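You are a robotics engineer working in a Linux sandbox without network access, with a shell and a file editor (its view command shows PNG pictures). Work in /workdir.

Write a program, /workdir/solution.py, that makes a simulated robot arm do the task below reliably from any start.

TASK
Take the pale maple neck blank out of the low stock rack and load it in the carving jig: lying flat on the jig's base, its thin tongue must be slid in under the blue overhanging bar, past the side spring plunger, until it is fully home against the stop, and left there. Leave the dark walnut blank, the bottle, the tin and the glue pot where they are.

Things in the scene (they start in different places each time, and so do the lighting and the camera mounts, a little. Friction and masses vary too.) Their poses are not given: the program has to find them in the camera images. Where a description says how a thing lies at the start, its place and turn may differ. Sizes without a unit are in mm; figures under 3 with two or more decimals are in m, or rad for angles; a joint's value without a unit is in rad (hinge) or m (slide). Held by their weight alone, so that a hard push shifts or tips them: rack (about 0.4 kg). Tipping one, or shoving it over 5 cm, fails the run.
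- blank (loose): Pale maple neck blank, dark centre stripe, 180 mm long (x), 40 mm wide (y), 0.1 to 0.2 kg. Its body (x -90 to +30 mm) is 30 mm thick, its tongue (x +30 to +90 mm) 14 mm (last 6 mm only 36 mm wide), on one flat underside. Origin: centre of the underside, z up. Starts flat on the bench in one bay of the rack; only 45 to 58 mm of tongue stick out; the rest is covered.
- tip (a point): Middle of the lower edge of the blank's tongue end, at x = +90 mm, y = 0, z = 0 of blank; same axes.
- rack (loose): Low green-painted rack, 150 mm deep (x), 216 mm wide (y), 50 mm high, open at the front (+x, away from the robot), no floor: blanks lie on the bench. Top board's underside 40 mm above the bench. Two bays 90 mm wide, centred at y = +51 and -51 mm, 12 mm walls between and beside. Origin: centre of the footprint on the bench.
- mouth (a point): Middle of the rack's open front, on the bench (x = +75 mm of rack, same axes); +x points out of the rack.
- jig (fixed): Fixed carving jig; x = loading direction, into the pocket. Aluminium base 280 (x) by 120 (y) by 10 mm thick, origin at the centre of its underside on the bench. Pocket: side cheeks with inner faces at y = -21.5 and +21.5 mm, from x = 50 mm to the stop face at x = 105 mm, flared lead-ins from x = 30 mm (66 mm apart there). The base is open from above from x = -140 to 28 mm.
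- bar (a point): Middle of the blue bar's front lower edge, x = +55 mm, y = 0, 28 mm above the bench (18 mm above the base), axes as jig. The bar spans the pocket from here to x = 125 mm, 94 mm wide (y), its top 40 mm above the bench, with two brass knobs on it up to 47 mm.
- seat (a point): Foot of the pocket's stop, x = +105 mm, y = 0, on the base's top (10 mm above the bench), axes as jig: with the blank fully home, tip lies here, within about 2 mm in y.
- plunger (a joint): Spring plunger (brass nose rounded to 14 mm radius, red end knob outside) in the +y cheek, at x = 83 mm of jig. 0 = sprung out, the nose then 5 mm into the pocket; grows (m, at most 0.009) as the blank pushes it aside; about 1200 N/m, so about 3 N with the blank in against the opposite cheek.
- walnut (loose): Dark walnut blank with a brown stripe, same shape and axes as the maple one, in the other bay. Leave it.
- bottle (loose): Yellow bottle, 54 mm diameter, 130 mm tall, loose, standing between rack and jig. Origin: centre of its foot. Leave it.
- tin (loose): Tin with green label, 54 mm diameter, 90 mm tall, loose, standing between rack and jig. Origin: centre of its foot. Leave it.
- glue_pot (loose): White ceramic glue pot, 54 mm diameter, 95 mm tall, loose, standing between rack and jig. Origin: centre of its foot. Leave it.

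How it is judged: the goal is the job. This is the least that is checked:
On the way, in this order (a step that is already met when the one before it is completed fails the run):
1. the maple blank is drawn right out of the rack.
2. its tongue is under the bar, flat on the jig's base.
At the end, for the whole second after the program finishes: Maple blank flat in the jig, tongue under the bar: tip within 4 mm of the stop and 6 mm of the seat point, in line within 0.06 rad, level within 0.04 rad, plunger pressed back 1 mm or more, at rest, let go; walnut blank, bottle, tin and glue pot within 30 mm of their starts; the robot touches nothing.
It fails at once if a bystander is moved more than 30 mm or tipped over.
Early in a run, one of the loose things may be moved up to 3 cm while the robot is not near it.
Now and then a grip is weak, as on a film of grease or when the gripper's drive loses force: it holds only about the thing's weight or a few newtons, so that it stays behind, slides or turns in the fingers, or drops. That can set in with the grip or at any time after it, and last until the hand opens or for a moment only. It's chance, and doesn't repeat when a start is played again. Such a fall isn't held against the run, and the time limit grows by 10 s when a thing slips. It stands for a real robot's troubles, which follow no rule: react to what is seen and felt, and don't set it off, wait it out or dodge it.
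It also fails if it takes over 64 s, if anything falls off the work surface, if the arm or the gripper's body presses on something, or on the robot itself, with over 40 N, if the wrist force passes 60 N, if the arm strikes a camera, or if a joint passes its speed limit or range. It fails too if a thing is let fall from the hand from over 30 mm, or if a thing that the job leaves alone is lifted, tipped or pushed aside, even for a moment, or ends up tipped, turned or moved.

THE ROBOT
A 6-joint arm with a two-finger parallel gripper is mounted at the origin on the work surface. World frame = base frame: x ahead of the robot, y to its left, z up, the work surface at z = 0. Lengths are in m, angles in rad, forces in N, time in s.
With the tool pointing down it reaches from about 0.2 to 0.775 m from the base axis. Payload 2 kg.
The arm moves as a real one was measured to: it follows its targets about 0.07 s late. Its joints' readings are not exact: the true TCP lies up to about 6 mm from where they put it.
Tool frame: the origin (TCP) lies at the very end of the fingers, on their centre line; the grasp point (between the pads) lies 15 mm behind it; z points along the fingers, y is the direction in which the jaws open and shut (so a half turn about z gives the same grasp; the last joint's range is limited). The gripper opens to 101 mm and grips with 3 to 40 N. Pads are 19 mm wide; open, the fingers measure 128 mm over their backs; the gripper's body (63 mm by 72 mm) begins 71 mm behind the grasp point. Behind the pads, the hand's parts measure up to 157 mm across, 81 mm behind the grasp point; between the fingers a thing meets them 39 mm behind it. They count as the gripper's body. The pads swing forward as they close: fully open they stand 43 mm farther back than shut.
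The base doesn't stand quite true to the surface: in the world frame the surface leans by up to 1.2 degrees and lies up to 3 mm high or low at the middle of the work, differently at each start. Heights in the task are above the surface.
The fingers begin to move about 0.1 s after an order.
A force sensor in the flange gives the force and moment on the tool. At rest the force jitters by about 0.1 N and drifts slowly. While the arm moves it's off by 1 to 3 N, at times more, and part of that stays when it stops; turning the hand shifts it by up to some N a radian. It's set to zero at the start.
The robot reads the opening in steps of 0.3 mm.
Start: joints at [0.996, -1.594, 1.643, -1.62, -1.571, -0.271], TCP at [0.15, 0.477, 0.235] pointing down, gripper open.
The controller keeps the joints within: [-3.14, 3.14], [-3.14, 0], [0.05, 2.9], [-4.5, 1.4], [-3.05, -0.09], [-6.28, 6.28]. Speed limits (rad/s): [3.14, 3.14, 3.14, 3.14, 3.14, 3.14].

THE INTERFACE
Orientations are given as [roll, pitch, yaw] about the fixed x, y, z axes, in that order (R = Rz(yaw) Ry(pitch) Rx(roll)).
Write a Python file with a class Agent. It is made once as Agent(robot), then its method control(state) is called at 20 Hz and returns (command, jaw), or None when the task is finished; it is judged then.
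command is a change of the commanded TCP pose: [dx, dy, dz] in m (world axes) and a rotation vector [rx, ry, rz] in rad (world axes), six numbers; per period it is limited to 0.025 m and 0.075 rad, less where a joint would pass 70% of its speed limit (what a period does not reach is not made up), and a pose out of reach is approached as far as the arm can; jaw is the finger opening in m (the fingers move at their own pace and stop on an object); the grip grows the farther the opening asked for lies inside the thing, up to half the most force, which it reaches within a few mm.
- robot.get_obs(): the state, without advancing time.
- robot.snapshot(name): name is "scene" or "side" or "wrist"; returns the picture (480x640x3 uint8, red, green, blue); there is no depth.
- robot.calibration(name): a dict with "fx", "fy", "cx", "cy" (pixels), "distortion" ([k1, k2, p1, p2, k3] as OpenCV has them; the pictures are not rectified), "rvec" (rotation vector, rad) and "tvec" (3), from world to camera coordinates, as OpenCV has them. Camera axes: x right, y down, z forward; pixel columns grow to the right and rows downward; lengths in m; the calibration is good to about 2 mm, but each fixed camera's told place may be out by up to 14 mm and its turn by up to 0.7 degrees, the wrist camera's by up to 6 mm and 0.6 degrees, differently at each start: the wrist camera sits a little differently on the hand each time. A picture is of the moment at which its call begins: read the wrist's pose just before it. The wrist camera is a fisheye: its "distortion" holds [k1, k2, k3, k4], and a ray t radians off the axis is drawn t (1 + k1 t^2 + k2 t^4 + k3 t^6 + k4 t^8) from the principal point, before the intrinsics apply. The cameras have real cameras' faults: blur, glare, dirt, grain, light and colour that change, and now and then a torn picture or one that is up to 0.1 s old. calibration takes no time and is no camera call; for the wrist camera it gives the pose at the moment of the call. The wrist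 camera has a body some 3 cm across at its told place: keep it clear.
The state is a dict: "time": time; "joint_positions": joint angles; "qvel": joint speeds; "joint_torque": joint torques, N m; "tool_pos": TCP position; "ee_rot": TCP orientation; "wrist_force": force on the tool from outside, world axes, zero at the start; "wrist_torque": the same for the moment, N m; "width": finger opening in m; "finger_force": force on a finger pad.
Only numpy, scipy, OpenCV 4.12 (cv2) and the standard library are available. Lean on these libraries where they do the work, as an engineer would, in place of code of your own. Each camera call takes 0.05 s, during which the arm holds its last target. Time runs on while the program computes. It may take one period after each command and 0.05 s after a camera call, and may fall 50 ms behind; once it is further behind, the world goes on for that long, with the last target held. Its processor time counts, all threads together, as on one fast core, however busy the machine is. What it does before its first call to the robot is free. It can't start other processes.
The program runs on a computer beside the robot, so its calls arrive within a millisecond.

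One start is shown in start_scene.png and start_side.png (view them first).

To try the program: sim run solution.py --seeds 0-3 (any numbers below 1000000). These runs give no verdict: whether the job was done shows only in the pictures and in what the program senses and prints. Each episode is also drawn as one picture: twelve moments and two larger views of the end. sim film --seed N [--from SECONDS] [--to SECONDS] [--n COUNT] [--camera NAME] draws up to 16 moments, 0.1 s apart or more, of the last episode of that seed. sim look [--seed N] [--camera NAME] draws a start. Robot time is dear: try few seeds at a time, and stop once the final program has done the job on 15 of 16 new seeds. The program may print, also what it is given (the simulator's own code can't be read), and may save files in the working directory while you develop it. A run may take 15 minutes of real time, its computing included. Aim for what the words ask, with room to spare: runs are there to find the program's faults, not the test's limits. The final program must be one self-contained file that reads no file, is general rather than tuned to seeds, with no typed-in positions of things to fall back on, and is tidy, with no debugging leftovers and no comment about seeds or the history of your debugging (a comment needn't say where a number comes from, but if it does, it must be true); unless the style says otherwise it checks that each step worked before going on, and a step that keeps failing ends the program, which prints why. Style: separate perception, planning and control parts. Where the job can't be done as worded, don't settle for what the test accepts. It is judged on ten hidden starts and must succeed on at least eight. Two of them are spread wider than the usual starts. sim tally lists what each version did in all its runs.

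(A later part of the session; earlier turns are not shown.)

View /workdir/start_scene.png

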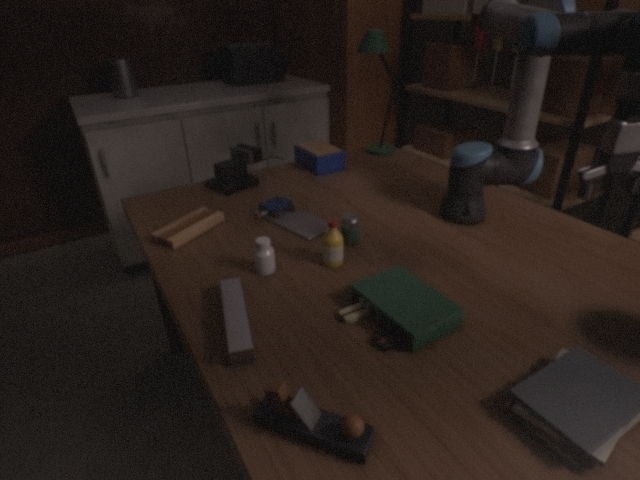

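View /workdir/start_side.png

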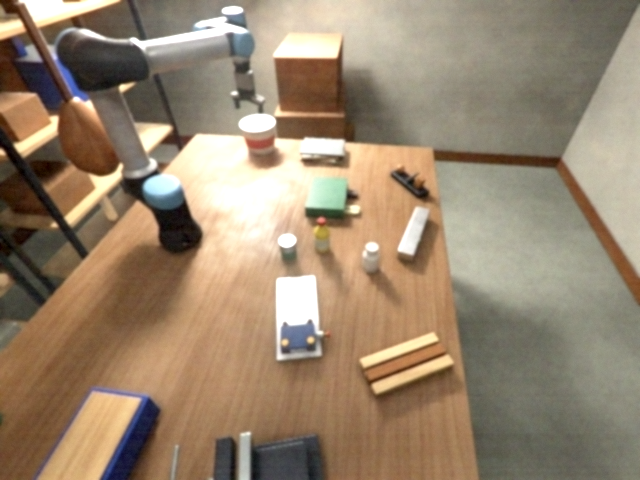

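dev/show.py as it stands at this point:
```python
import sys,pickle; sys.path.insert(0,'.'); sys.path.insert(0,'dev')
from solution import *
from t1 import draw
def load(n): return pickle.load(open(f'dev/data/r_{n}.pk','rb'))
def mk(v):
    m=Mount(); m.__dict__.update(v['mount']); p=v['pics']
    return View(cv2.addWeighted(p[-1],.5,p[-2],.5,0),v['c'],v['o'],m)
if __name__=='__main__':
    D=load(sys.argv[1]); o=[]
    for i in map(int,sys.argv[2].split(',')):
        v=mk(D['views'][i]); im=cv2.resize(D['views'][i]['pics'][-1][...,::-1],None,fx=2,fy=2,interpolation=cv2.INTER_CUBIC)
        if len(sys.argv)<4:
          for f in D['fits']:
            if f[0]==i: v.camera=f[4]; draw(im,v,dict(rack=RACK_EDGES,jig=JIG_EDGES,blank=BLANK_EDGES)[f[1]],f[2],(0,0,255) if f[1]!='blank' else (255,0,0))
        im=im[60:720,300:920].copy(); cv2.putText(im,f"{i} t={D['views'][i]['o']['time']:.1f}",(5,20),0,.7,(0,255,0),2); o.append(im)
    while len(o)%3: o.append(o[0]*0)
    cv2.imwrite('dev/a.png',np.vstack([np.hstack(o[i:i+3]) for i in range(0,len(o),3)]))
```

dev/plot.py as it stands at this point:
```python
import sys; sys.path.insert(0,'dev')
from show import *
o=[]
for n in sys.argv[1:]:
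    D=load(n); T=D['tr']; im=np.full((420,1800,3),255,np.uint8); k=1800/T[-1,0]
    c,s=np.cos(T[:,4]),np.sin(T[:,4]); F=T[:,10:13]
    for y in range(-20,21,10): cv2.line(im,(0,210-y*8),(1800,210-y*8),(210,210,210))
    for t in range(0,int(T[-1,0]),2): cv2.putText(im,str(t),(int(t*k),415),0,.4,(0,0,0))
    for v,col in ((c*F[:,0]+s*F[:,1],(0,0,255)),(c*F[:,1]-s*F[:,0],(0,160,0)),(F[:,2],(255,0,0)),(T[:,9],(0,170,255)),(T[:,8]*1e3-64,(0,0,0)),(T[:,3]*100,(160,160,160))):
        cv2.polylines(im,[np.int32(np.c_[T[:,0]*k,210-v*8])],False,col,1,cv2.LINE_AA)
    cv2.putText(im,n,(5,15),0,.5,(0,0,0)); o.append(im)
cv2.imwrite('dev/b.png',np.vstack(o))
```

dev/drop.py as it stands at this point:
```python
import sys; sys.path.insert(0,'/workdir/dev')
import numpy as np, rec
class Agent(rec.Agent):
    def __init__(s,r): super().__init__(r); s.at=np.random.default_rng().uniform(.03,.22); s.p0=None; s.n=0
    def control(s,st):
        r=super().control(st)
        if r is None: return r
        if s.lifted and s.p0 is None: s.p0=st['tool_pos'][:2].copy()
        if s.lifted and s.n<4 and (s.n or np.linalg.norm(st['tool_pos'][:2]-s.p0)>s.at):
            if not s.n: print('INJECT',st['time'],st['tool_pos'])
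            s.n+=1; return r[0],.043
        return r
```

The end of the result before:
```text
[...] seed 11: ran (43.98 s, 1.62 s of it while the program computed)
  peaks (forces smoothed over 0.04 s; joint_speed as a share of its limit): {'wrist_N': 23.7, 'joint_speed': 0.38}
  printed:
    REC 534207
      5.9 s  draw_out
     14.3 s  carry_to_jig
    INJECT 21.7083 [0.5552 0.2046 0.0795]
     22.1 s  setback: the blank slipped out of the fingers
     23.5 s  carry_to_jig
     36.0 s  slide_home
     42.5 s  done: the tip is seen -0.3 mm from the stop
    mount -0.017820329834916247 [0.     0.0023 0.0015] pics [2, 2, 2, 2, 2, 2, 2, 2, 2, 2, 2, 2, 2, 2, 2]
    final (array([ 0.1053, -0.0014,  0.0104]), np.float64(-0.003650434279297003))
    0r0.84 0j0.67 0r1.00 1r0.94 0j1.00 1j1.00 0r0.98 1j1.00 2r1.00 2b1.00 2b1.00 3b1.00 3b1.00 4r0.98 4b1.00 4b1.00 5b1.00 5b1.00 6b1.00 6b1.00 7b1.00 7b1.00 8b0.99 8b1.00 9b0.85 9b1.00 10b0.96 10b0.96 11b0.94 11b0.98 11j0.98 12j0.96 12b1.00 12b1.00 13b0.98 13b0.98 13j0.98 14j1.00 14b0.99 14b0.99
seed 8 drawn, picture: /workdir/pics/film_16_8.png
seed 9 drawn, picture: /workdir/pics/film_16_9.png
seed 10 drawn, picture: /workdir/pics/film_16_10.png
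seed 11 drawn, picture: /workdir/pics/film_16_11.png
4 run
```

```bash
cd /workdir; sed 's/uniform(.03,.22)/uniform(.03,.14)/; s/np.linalg.norm(st\[.tool_pos.\]\[:2\]-s.p0)>s.at/np.linalg.norm(st["tool_pos"][:2]-s.set_down_station()[:2])<s.at/' dev/drop.py > dev/drop2.py; sed -i 's/if s.lifted and s.n<4/if s.lifted and s.held is not None and s.n<4/' dev/drop2.py; cat dev/drop2.py | tail -6; sim run dev/drop2.py --seeds 12-15
```

```text
        if r is None: return r
        if s.lifted and s.p0 is None: s.p0=st['tool_pos'][:2].copy()
        if s.lifted and s.held is not None and s.n<4 and (s.n or np.linalg.norm(st["tool_pos"][:2]-s.set_down_station()[:2])<s.at):
            if not s.n: print('INJECT',st['time'],st['tool_pos'])
            s.n+=1; return r[0],.043
        return r
seed 12: ran (41.68 s, 1.53 s of it while the program computed)
  peaks (forces smoothed over 0.04 s; joint_speed as a share of its limit): {'wrist_N': 21.16, 'joint_speed': 0.3}
  printed:
    REC 153706
      5.5 s  draw_out
     14.2 s  carry_to_jig
    INJECT 22.875 [ 0.3512 -0.0766  0.0666]
     23.3 s  setback: the blank slipped out of the fingers
     24.7 s  carry_to_jig
     33.7 s  slide_home
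     40.2 s  done: the tip is seen -0.6 mm from the stop
    mount -0.01516037480611227 [ 0.     -0.0005 -0.0032] pics [2, 2, 2, 2, 2, 2, 2, 2, 2, 2, 2, 2, 2, 2, 2]
    final (array([ 0.1056, -0.0017,  0.0104]), np.float64(-0.003110816890052709))
    0r0.68 0j0.72 0r0.99 1r0.88 0j0.95 1j0.98 0r0.99 1j0.99 2r0.89 2b1.00 2b1.00 3b0.98 3b0.98 4r0.78 4r0.83 4b1.00 4b1.00 5b1.00 5b1.00 6b1.00 6b1.00 7b1.00 7b1.00 8j0.94 8b0.86 8b0.86 9b0.88 9b1.00 10b1.00 10b1.00 11b0.97 11b0.97 11j0.87 12j0.98 12b0.93 12b0.92 13b0.99 13b0.99 13j0.98 14j0.98 14b1.00 14b1.00
seed 13: ran (41.68 s, 1.63 s of it while the program computed)
  peaks (forces smoothed over 0.04 s; joint_speed as a share of its limit): {'wrist_N': 18.1, 'joint_speed': 0.33}
  printed:
    REC 337503
      5.6 s  draw_out
     14.6 s  carry_to_jig
    INJECT 23.9 [ 0.5429 -0.1289  0.0845]
     24.3 s  setback: the blank slipped out of the fingers
     25.6 s  carry_to_jig
     33.9 s  slide_home
     40.2 s  done: the tip is seen 0.3 mm from the stop
    mount -0.021734083883759702 [ 0.      0.0033 -0.0044] pics [2, 2, 2, 2, 2, 2, 2, 2, 2, 2, 2, 2, 2, 2, 2]
    final (array([ 0.1047, -0.0015,  0.0103]), np.float64(-0.007365156285120942))
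    0r0.70 0j0.65 0r1.00 1r1.00 0j0.96 1j1.00 0r1.00 1j1.00 2r0.98 2b1.00 2b1.00 3b1.00 3b1.00 4r0.83 4b1.00 4b1.00 5b1.00 5b1.00 6b1.00 6b1.00 7b1.00 7b1.00 8j0.96 8b0.98 8b0.98 9b0.97 9b0.97 10b0.94 10b0.94 10j1.00 11b0.90 11b0.90 11j0.89 12j1.00 12b0.98 12b0.96 13b0.96 13b0.96 13j1.00 14j1.00 14b0.85 14b0.85
seed 14: ran (56.85 s, 1.9 s of it while the program computed)
  peaks (forces smoothed over 0.04 s; joint_speed as a share of its limit): {'wrist_N': 9.4, 'joint_speed': 0.4}
  printed:
    REC 104299
      5.8 s  draw_out
     14.4 s  carry_to_jig
    INJECT 26.3333 [ 0.4224 -0.2041  0.1023]
     26.7 s  setback: the blank slipped out of the fingers
     28.0 s  carry_to_jig
     32.8 s  setback: cannot see the blank in the fingers
     36.6 s  carry_to_jig
     40.2 s  setback: cannot see the blank in the fingers
     42.9 s  carry_to_jig
     46.5 s  setback: cannot see the blank in the fingers
     49.1 s  carry_to_jig
     52.7 s  setback: cannot see the blank in the fingers
     55.3 s  giving up: step 'carry_to_jig' keeps failing
    mount -0.020685200992335936 [ 0.      0.0018 -0.0017] pics [2, 2, 2, 2, 2, 2, 2, 2, 2, 2, 2, 2, 2, 2, 2, 2, 2, 2, 2, 2, 2, 2, 2, 2, 2]
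    final (array([ 0.0083, -0.125 ,  0.0006]), np.float64(-0.044734162192196204))
    0r0.63 0j0.72 0r1.00 1r1.00 0j1.00 1j1.00 0r1.00 1j1.00 2r0.92 2b1.00 2b1.00 3b0.98 3b0.98 4r0.86 4b1.00 4b1.00 5b1.00 5b1.00 6b1.00 6b1.00 7b1.00 7b1.00 8j0.96 8b0.80 8b0.84 9b0.85 9b0.86 10b0.28 10b0.28 11b0.27 11b0.32 12j0.93 12b0.89 12b0.89 13b0.71 13b0.71 14b0.29 14b0.30 15b0.29 15b0.28 16j0.93 16b0.89 16b0.89 17b0.71 17b0.71 18b0.32 18b0.30 19b0.33 19b0.39 20j0.93 20b0.89 20b0.89 21b0.71 21b0.71 22b0.32 22b0.35 23b0.28 23b0.32 24j0.91 24b0.89 24b0.89
seed 15: ran (37.98 s, 1.52 s of it while the program computed)
  peaks (forces smoothed over 0.04 s; joint_speed as a share of its limit): {'wrist_N': 17.48, 'joint_speed': 0.34}
  printed:
    REC 149454
      6.0 s  draw_out
     14.9 s  carry_to_jig
    INJECT 23.7583 [ 0.5051 -0.0641  0.1028]
     24.2 s  setback: the blank slipped out of the fingers
     25.5 s  slide_home
     36.5 s  done: the tip is seen 0.7 mm from the stop
    mount -0.019322667255731663 [ 0.     -0.0053 -0.0039] pics [2, 2, 2, 2, 2, 2, 2, 2, 2, 2, 2, 2]
    final (array([ 0.1043, -0.0014,  0.0103]), np.float64(-0.000735554964153205))
    0r0.75 0j0.75 0r1.00 1r0.97 0j1.00 1j1.00 0r1.00 1j0.99 2r0.94 2b1.00 2b1.00 3b0.96 3b0.98 4r0.88 4b1.00 4b1.00 5b1.00 5b1.00 6b1.00 6b1.00 7b1.00 7b1.00 8j0.92 8b0.96 8b0.96 9b0.95 9b0.95 10b0.75 10b0.94 10j0.94 11j1.00 11b0.94 11b0.94
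seed 12 drawn, picture: /workdir/pics/film_20_12.png
seed 13 drawn, picture: /workdir/pics/film_20_13.png
seed 14 drawn, picture: /workdir/pics/film_20_14.png
seed 15 drawn, picture: /workdir/pics/film_20_15.png
4 run
```

```bash
cd /workdir; python3 dev/show.py 104299 8,9,10,12,13,14 raw; cp dev/a.png dev/c.png; python3 dev/show.py 149454 8,9,10; python3 dev/plot.py 104299 149454 337503
```

View /workdir/dev/c.png

View /workdir/dev/b.png

View /workdir/dev/a.png

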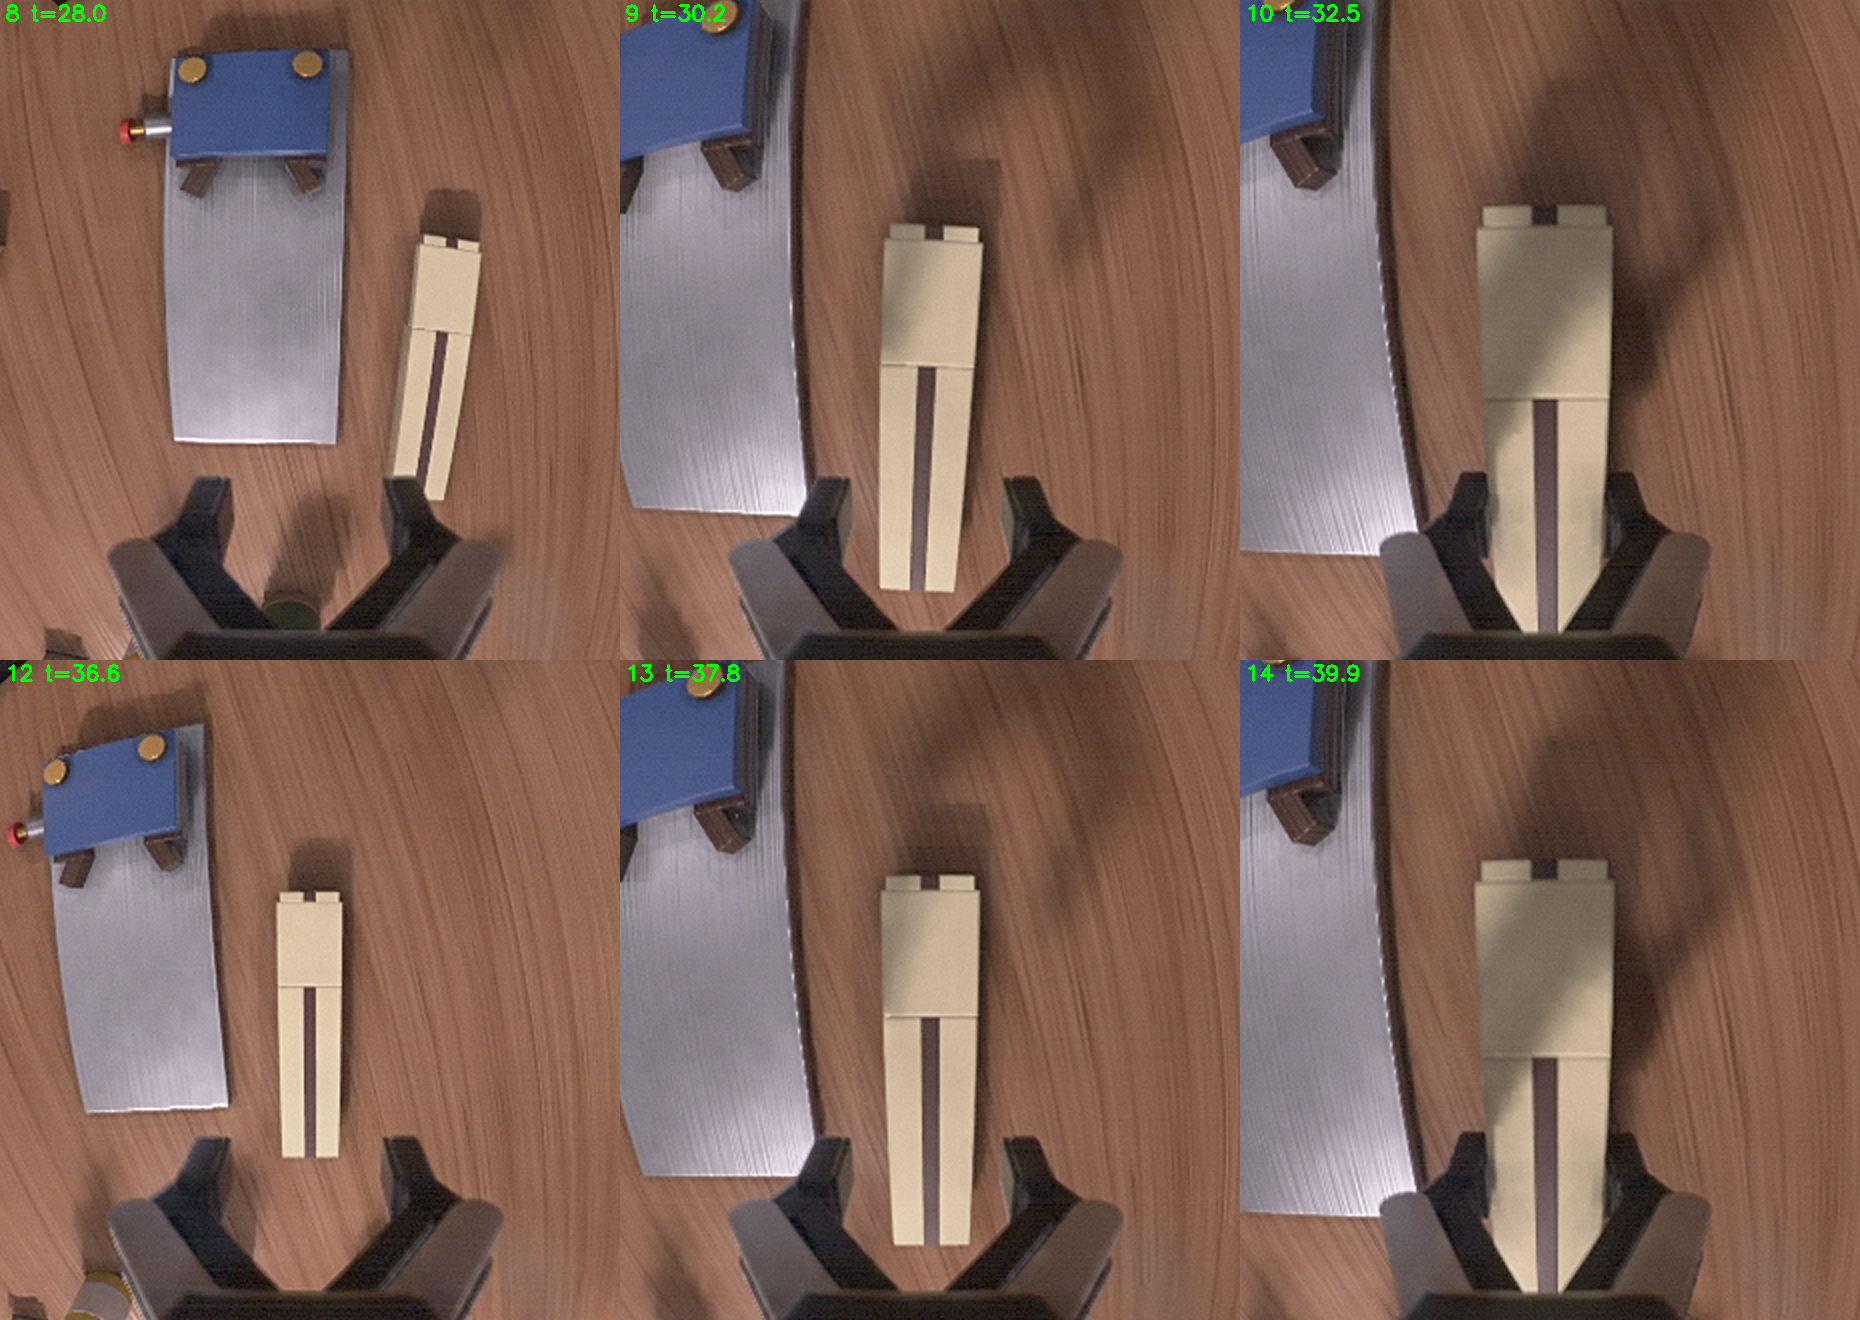

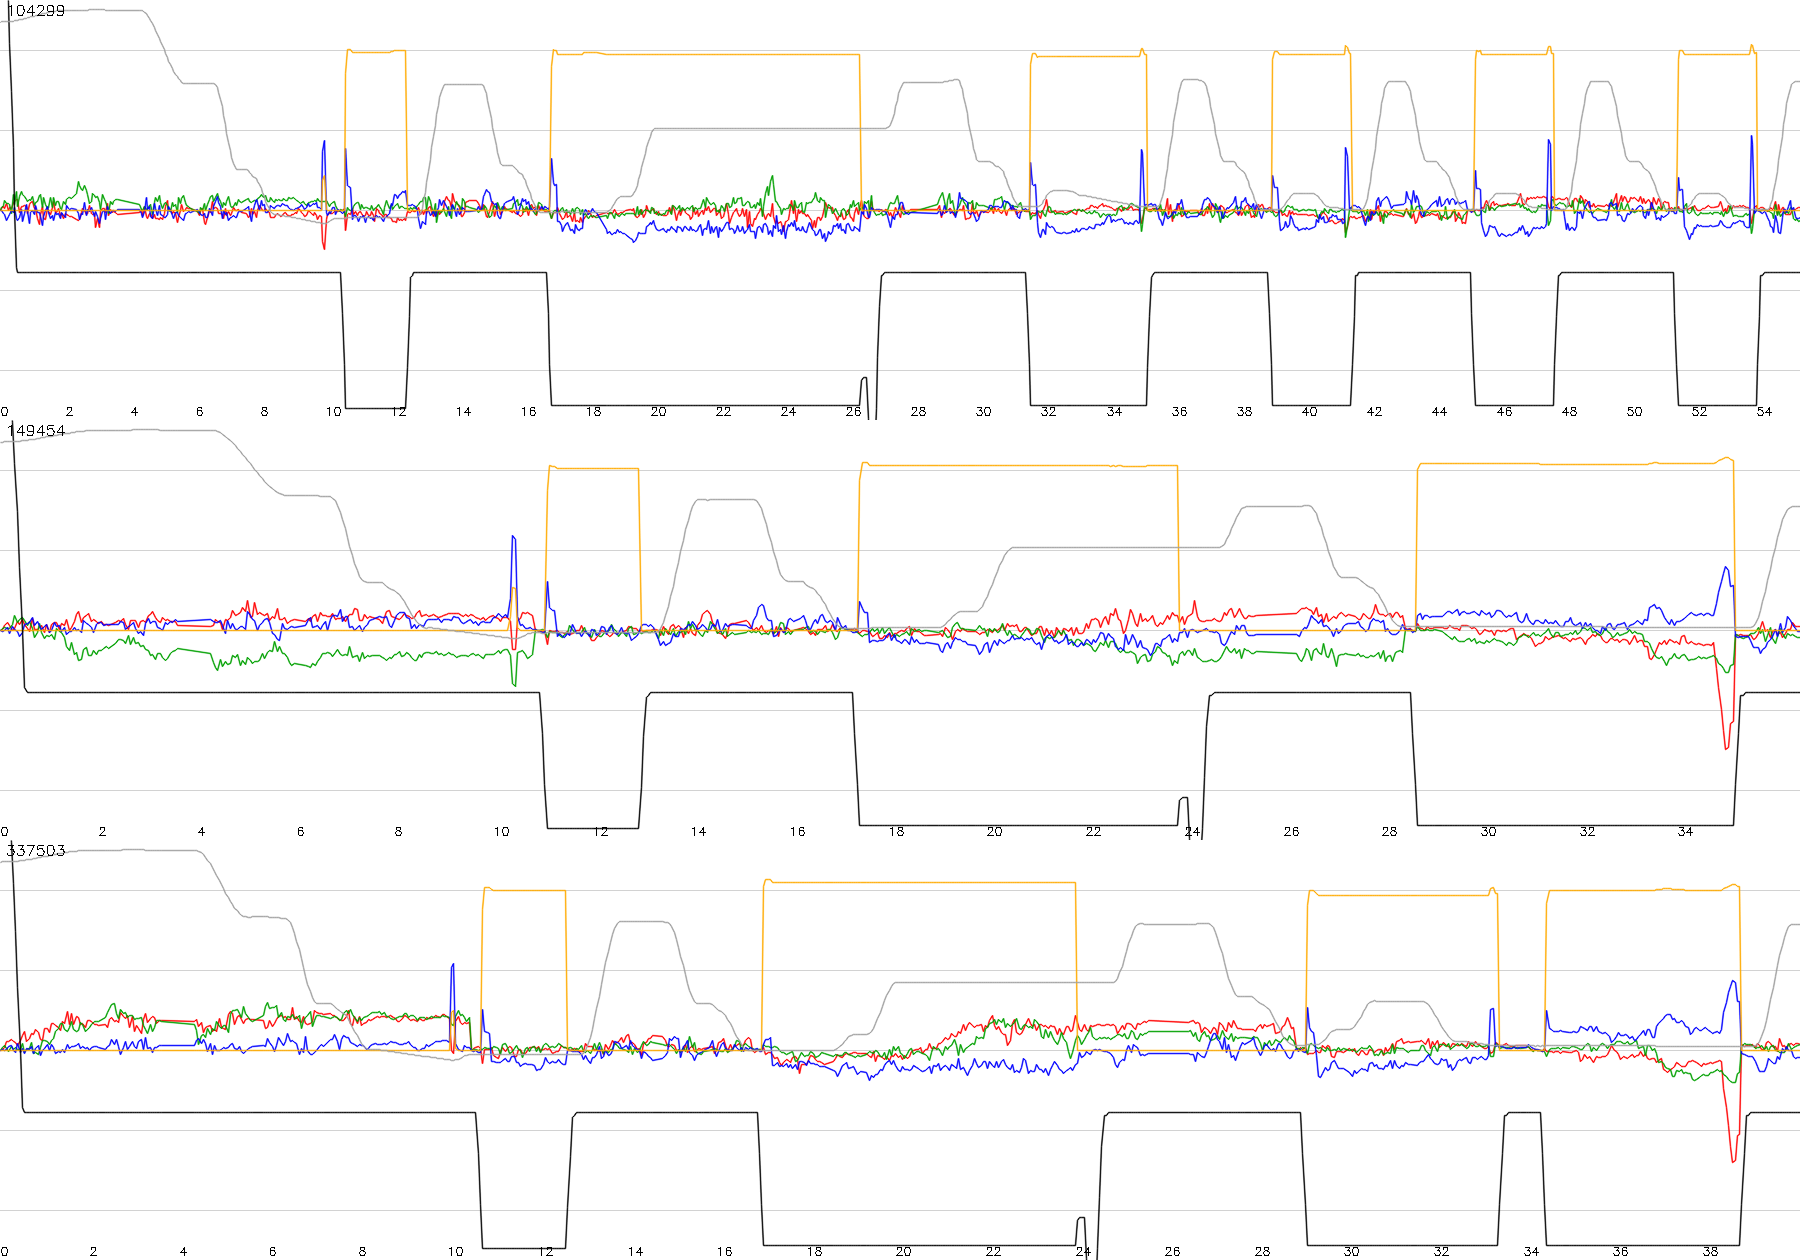

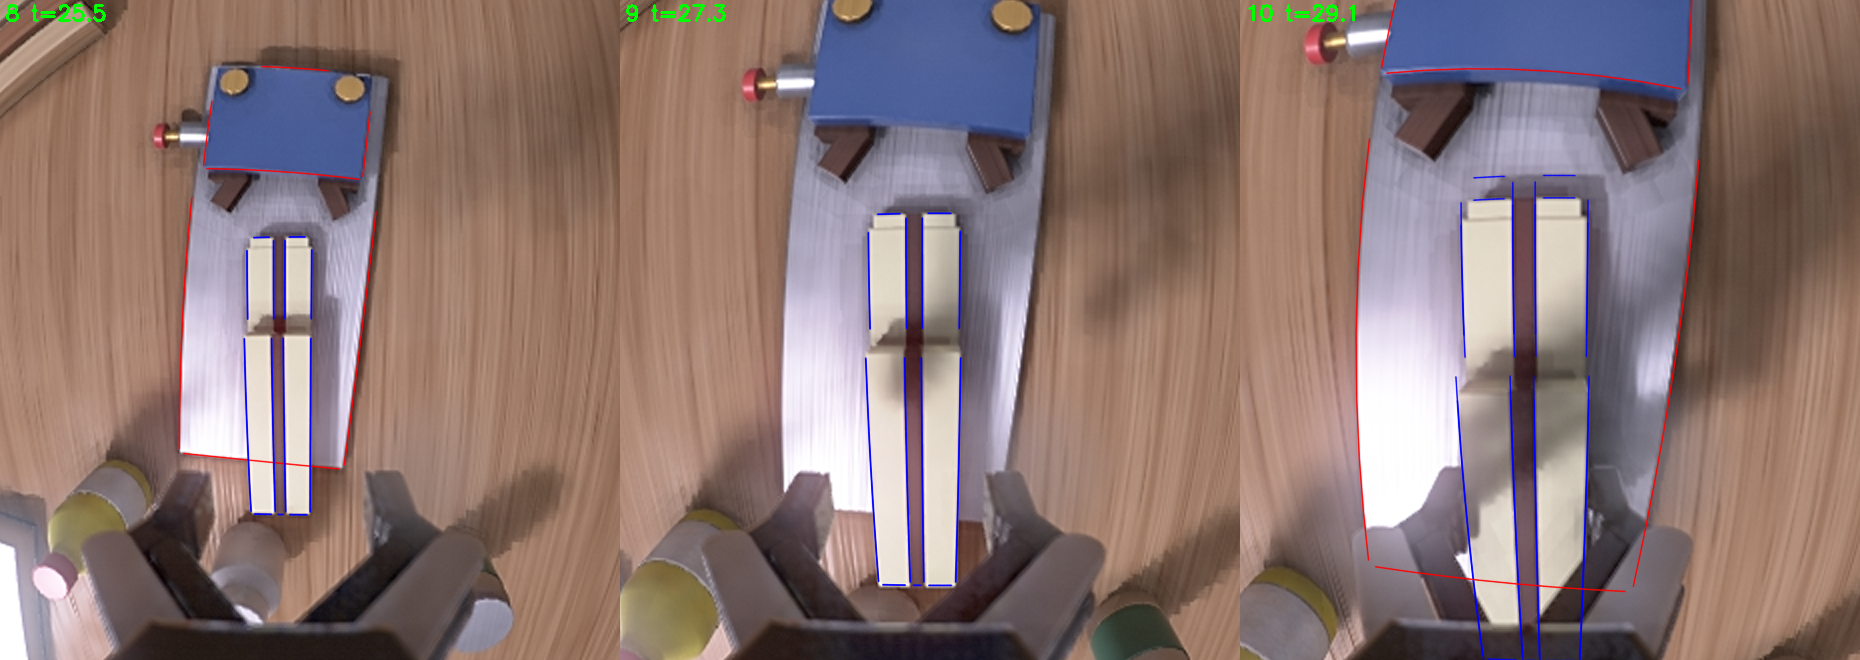

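```bash
cd /workdir; cat > dev/by.py <<'E'
import sys,glob; sys.path.insert(0,'dev')
from show import *
for f in sorted(glob.glob('dev/data/r_*')):
    D=pickle.load(open(f,'rb')); sc=Scene(); sc.__dict__.update(D['views'][2]['scene'])
    R=[g for g in D['fits'] if g[1]=='rack' and g[3]>.75 and g[0]>=2]
    print(f[11:17],'rack',[tuple((relative(sc.rack,g[2])[:2,3]*1e3).round().astype(int).tolist()) for g in R])
    for name,top in TOPS.items():
        s=''
        for i,v in enumerate(D['views'][:22]):
            if v['o']['tool_pos'][2]<.14: continue
            v=dict(v); 
            if i<2: v['mount']=D['views'][2]['mount']
            w=mk(v); foot=sc.bystanders[name].copy(); foot[2]+=v['mount']['offset'][2]
            d=w.camera[:3,3]-foot-(0,0,top.height); sl=np.hypot(*d[:2])/d[2]
            if sl>2.2: s+=f' | {i} far'; continue
            p,r=find_top([w],top,foot,.04,[b for k,b in sc.bystanders.items() if k!=name]); e=(p-foot)*1e3
            s+=f' | {i} s{sl:.1f} ({e[0]:.0f},{e[1]:.0f}) {r:.2f}'
        print('   ',name[:3],s)
E
OMP_NUM_THREADS=1 python3 dev/by.py
```

```text
023905 rack [(-1, 1), (-1, 1), (-3, 12)]
    bot  | 0 s0.9 (0,0) 0.62 | 1 s0.6 (-0,-0) 0.67 | 2 s0.6 (1,4) 0.62 | 4 s1.0 (1,3) 0.61 | 8 s0.4 (2,-0) 0.59 | 14 s1.5 (-74,-74) 0.00
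    glu  | 0 s0.8 (-10,4) 0.37 | 1 s0.4 (-12,6) 0.32 | 2 s1.4 (32,-24) 0.02 | 4 s1.6 (37,-12) 0.03 | 8 s1.4 (2,-1) 0.31 | 14 s1.3 (-2,-6) 0.34
    tin  | 0 s0.7 (-6,-8) 0.20 | 1 s0.2 (22,32) 0.07 | 2 s0.9 (37,-11) 0.28 | 4 s1.1 (37,5) 0.07 | 8 s0.8 (-25,30) 0.06 | 14 s1.1 (-74,-74) 0.00
045975 rack [(-2, 1), (-3, 1)]
    bot  | 0 s0.7 (-0,0) 0.70 | 1 s0.2 (0,-0) 0.74 | 2 s0.9 (-1,-0) 0.61 | 4 s0.8 (-2,-1) 0.43 | 8 s1.1 (40,-0) 0.00 | 11 s1.4 (-74,-74) 0.00
    glu  | 0 s0.7 (-0,-1) 0.69 | 1 s0.3 (0,-0) 0.73 | 2 s1.1 (-1,-1) 0.72 | 4 s1.1 (0,-2) 0.10 | 8 s1.1 (-18,-35) 0.00 | 11 s1.4 (-34,-8) 0.00
    tin  | 0 s0.8 (0,-0) 0.75 | 1 s0.5 (0,0) 0.81 | 2 s0.6 (1,0) 0.76 | 4 s0.4 (1,0) 0.81 | 8 s0.9 (4,3) 0.57 | 11 s1.1 (22,-20) 0.04
104299 rack [(-1, -1), (0, 0)]
    bot  | 0 s1.0 (-0,-2) 0.66 | 1 s0.6 (-0,0) 0.71 | 2 s1.7 (-1,-4) 0.52 | 4 s1.9 (-1,-4) 0.59 | 8 s1.7 (24,-28) 0.00 | 12 s1.8 (-2,-25) 0.01 | 16 s1.9 (2,-20) 0.01 | 20 s1.9 (-0,-22) 0.01
    glu  | 0 s0.6 (0,-3) 0.71 | 1 s0.4 (0,0) 0.72 | 2 s1.2 (-0,-5) 0.71 | 4 s1.5 (-0,-5) 0.70 | 8 s1.4 (20,-32) 0.00 | 12 s1.3 (-74,-74) 0.00 | 16 s1.3 (-74,-74) 0.00 | 20 s1.3 (-74,-74) 0.00
    tin  | 0 s0.8 (-0,-2) 0.76 | 1 s0.1 (-0,-0) 0.80 | 2 s1.3 (-1,-4) 0.64 | 4 s1.6 (-1,-4) 0.57 | 8 s1.2 (-74,-74) 0.00 | 12 s1.2 (-34,2) 0.00 | 16 s1.2 (18,22) 0.00 | 20 s1.2 (26,2) 0.00
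145841 rack [(-2, 1), (-3, 1)]
    bot  | 0 s1.1 (-0,2) 0.55 | 1 s0.2 (-0,-0) 0.74 | 2 s1.2 (0,2) 0.59 | 4 s1.0 (0,1) 0.56 | 11 s1.0 (3,3) 0.38 | 12 s1.0 (3,3) 0.37 | 13 s0.9 (3,3) 0.60 | 15 s0.8 (4,3) 0.65 | 17 s0.8 (3,3) 0.65 | 19 s0.8 (3,3) 0.64 | 21 s0.8 (3,3) 0.66
    glu  | 0 s0.8 (-1,-1) 0.63 | 1 s0.7 (0,0) 0.69 | 2 s0.7 (-0,-1) 0.59 | 4 s0.5 (-0,-1) 0.58 | 11 s1.1 (9,6) 0.17 | 12 s1.1 (9,6) 0.17 | 13 s0.7 (5,2) 0.28 | 15 s0.9 (7,3) 0.37 | 17 s0.9 (7,4) 0.40 | 19 s0.9 (7,4) 0.39 | 21 s0.9 (7,4) 0.41
    tin  | 0 s0.8 (0,-1) 0.73 | 1 s0.3 (0,-0) 0.80 | 2 s0.9 (1,-1) 0.74 | 4 s0.8 (1,-1) 0.55 | 11 s1.2 (4,2) 0.45 | 12 s1.2 (4,2) 0.45 | 13 s1.1 (5,1) 0.75 | 15 s1.0 (5,2) 0.65 | 17 s1.0 (4,2) 0.62 | 19 s1.0 (5,2) 0.61 | 21 s1.0 (5,2) 0.62
149454 rack [(1, 0), (1, 1)]
    bot  | 0 s1.0 (-0,1) 0.69 | 1 s0.6 (-0,-0) 0.68 | 2 s1.7 (1,2) 0.66 | 4 s1.8 (2,1) 0.65 | 8 s1.1 (-13,-12) 0.07 | 11 s1.4 (-34,18) 0.00
    glu  | 0 s0.6 (-1,-2) 0.74 | 1 s0.4 (0,-0) 0.76 | 2 s1.1 (1,-1) 0.74 | 4 s1.3 (1,-2) 0.68 | 8 s1.0 (-13,-37) 0.01 | 11 s1.3 (-74,-74) 0.00
    tin  | 0 s0.6 (-0,-1) 0.78 | 1 s0.4 (0,0) 0.84 | 2 s1.1 (1,-2) 0.65 | 4 s1.4 (0,-3) 0.64 | 8 s1.1 (0,2) 0.26 | 11 s1.4 (1,4) 0.34
153706 rack [(0, 0), (2, -3), (1, 0)]
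    bot  | 0 s0.8 (1,-0) 0.66 | 1 s0.2 (-0,0) 0.76 | 2 s1.0 (0,-1) 0.62 | 4 s1.0 (-1,-2) 0.52 | 8 s1.0 (12,16) 0.00 | 14 s1.4 (-74,-74) 0.00
    glu  | 0 s0.8 (0,-2) 0.75 | 1 s0.3 (-0,-0) 0.72 | 2 s0.6 (-0,-3) 0.68 | 4 s0.4 (-1,-2) 0.63 | 8 s1.1 (2,1) 0.80 | 14 s1.3 (24,-32) 0.00
    tin  | 0 s0.9 (-1,-2) 0.76 | 1 s0.6 (-0,0) 0.81 | 2 s0.6 (0,-3) 0.74 | 4 s0.4 (-0,-2) 0.74 | 8 s1.4 (4,1) 0.79 | 14 s1.6 (5,3) 0.34
276111 rack [(-1, 0), (0, 0)]
    bot  | 0 s0.6 (1,0) 0.54 | 1 s0.5 (-0,0) 0.56 | 2 s1.1 (1,-2) 0.68 | 4 s1.3 (1,-3) 0.69 | 8 s1.1 (-74,-74) 0.00 | 11 s1.4 (-74,-74) 0.00
    glu  | 0 s0.7 (0,-3) 0.69 | 1 s0.2 (0,0) 0.67 | 2 s1.3 (-0,-5) 0.73 | 4 s1.6 (-1,-6) 0.71 | 8 s0.8 (-4,-2) 0.74 | 11 s1.0 (-5,-1) 0.29
    tin  | 0 s0.9 (-0,0) 0.78 | 1 s0.6 (0,0) 0.76 | 2 s1.4 (0,-0) 0.68 | 4 s1.5 (1,-2) 0.69 | 8 s0.8 (-3,-3) 0.59 | 11 s1.0 (2,-2) 0.12
282952 rack [(-2, 0), (-2, 0)]
    bot  | 0 s0.9 (-1,-2) 0.62 | 1 s0.6 (0,-0) 0.71 | 2 s0.8 (-1,-3) 0.60 | 4 s0.5 (-2,-2) 0.60 | 8 s1.2 (20,-24) 0.00 | 11 s1.5 (-74,-74) 0.00
    glu  | 0 s0.8 (1,-1) 0.66 | 1 s0.3 (0,0) 0.69 | 2 s1.0 (-0,-2) 0.71 | 4 s1.0 (-0,-2) 0.51 | 8 s1.1 (2,0) 0.83 | 11 s1.3 (2,1) 0.83
    tin  | 0 s0.6 (-1,-1) 0.67 | 1 s0.3 (0,-0) 0.81 | 2 s0.6 (0,-2) 0.79 | 4 s0.4 (0,-1) 0.79 | 8 s1.0 (-9,-2) 0.11 | 11 s1.2 (-74,-74) 0.00
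285360 rack [(-1, 1), (-1, 0)]
    bot  | 0 s0.8 (0,-1) 0.66 | 1 s0.4 (0,-0) 0.69 | 2 s1.2 (-1,-3) 0.62 | 4 s1.1 (-1,-2) 0.63 | 8 s0.4 (7,2) 0.67 | 14 s1.7 (7,7) 0.78
    glu  | 0 s0.8 (-1,-0) 0.73 | 1 s0.6 (0,-0) 0.74 | 2 s1.0 (-1,1) 0.69 | 4 s0.8 (-1,0) 0.68 | 8 s1.0 (7,2) 0.76 | 14 s1.5 (-74,-74) 0.00
    tin  | 0 s0.6 (-1,-1) 0.73 | 1 s0.3 (-0,-0) 0.81 | 2 s0.8 (-1,-0) 0.66 | 4 s0.6 (-0,-1) 0.74 | 8 s0.4 (7,2) 0.79 | 14 s1.3 (-38,-8) 0.00
320854 rack [(1, -5), (1, -5)]
    bot  | 0 s0.6 (0,-2) 0.67 | 1 s0.3 (-0,-0) 0.69 | 2 s1.7 (-1,-7) 0.63 | 4 s1.5 (-1,-6) 0.59 | 11 s1.8 (-34,-5) 0.04
    glu  | 0 s0.8 (-3,-5) 0.79 | 1 s0.6 (-2,-9) 0.40 | 2 s1.5 (-1,-1) 0.77 | 4 s1.2 (-0,-3) 0.79 | 11 s1.7 (-74,-74) 0.00
    tin  | 0 s0.6 (-0,-5) 0.77 | 1 s0.4 (0,-0) 0.84 | 2 s1.6 (-3,-12) 0.63 | 4 s1.5 (-4,-10) 0.64 | 11 s1.6 (4,10) 0.68
337503 rack [(-1, 1), (-1, 2)]
    bot  | 0 s0.8 (0,1) 0.56 | 1 s0.4 (-0,-0) 0.66 | 2 s0.9 (-1,1) 0.63 | 4 s0.7 (0,2) 0.69 | 8 s1.2 (-74,-74) 0.00 | 14 s1.6 (-74,-74) 0.00
    glu  | 0 s0.6 (-1,-3) 0.74 | 1 s0.4 (-0,-0) 0.72 | 2 s1.1 (-3,-2) 0.72 | 4 s1.2 (-2,-2) 0.27 | 8 s1.5 (17,-34) 0.11 | 14 s1.8 (-4,2) 0.11
    tin  | 0 s0.9 (1,-0) 0.77 | 1 s0.7 (0,-0) 0.81 | 2 s0.8 (1,1) 0.76 | 4 s0.6 (1,2) 0.79 | 8 s1.1 (2,-2) 0.16 | 14 s1.4 (38,10) 0.00
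404537 rack [(-1, 0), (-1, 0)]
    bot  | 0 s0.7 (0,-0) 0.63 | 1 s0.3 (0,-0) 0.69 | 2 s1.3 (-4,-5) 0.67 | 4 s1.3 (-5,-3) 0.67 | 11 s1.9 (-74,-74) 0.00
    glu  | 0 s0.8 (-0,-1) 0.71 | 1 s0.3 (0,-0) 0.71 | 2 s1.0 (-0,-2) 0.74 | 4 s0.8 (-1,-2) 0.67 | 11 s1.4 (24,20) 0.00
    tin  | 0 s0.8 (0,1) 0.78 | 1 s0.6 (0,-0) 0.77 | 2 s0.7 (2,0) 0.76 | 4 s0.4 (2,1) 0.80 | 11 s1.6 (6,6) 0.20
534207 rack [(-1, 2), (-1, 2)]
    bot  | 0 s0.9 (2,-3) 0.63 | 1 s0.6 (0,-0) 0.70 | 2 s1.6 (-38,11) 0.00 | 4 s1.7 (5,-6) 0.61 | 8 s0.4 (5,6) 0.66 | 14 far
    glu  | 0 s0.8 (1,-7) 0.67 | 1 s0.1 (0,-0) 0.61 | 2 s1.4 (2,-9) 0.71 | 4 s1.5 (1,-12) 0.68 | 8 s0.4 (2,3) 0.59 | 14 s1.6 (-74,-74) 0.00
    tin  | 0 s0.6 (-0,-5) 0.76 | 1 s0.3 (0,-0) 0.79 | 2 s1.1 (1,-6) 0.70 | 4 s1.3 (-0,-8) 0.68 | 8 s0.6 (2,6) 0.73 | 14 s1.7 (-74,-74) 0.00
661756 rack [(-3, 2), (-4, 2), (-4, 2)]
    bot  | 0 s0.9 (-1,-0) 0.63 | 1 s0.3 (-0,0) 0.74 | 2 s1.2 (-2,1) 0.61 | 4 s1.1 (-2,2) 0.62 | 7 s1.1 (-2,2) 0.64 | 14 s1.5 (-15,-36) 0.00
    glu  | 0 s0.6 (-0,-2) 0.68 | 1 s0.3 (0,0) 0.75 | 2 s0.6 (-0,-0) 0.71 | 4 s0.5 (-1,1) 0.60 | 7 s0.5 (-1,1) 0.62 | 14 s1.2 (-74,-74) 0.00
    tin  | 0 s0.8 (1,-2) 0.79 | 1 s0.6 (0,0) 0.79 | 2 s0.7 (1,1) 0.74 | 4 s0.5 (1,2) 0.76 | 7 s0.5 (1,2) 0.76 | 14 s1.1 (6,6) 0.40
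869746 rack [(-1, 0), (-1, 0), (-1, 2)]
    bot  | 0 s0.8 (1,4) 0.66 | 1 s0.3 (-0,-0) 0.70 | 2 s1.5 (1,2) 0.61 | 4 s1.8 (2,1) 0.63 | 8 s1.4 (2,3) 0.69 | 14 s1.3 (38,-12) 0.00
    glu  | 0 s0.4 (-0,-4) 0.39 | 1 s0.6 (2,0) 0.38 | 2 s1.0 (10,10) 0.36 | 4 s1.3 (10,11) 0.33 | 8 s1.2 (5,-1) 0.38 | 14 s1.3 (-74,-74) 0.00
    tin  | 0 s0.2 (2,-29) 0.24 | 1 s1.0 (0,-0) 0.24 | 2 s0.3 (12,-4) 0.29 | 4 s0.5 (18,7) 0.27 | 8 s0.7 (-18,-34) 0.23 | 14 s2.0 (-74,-74) 0.00
```

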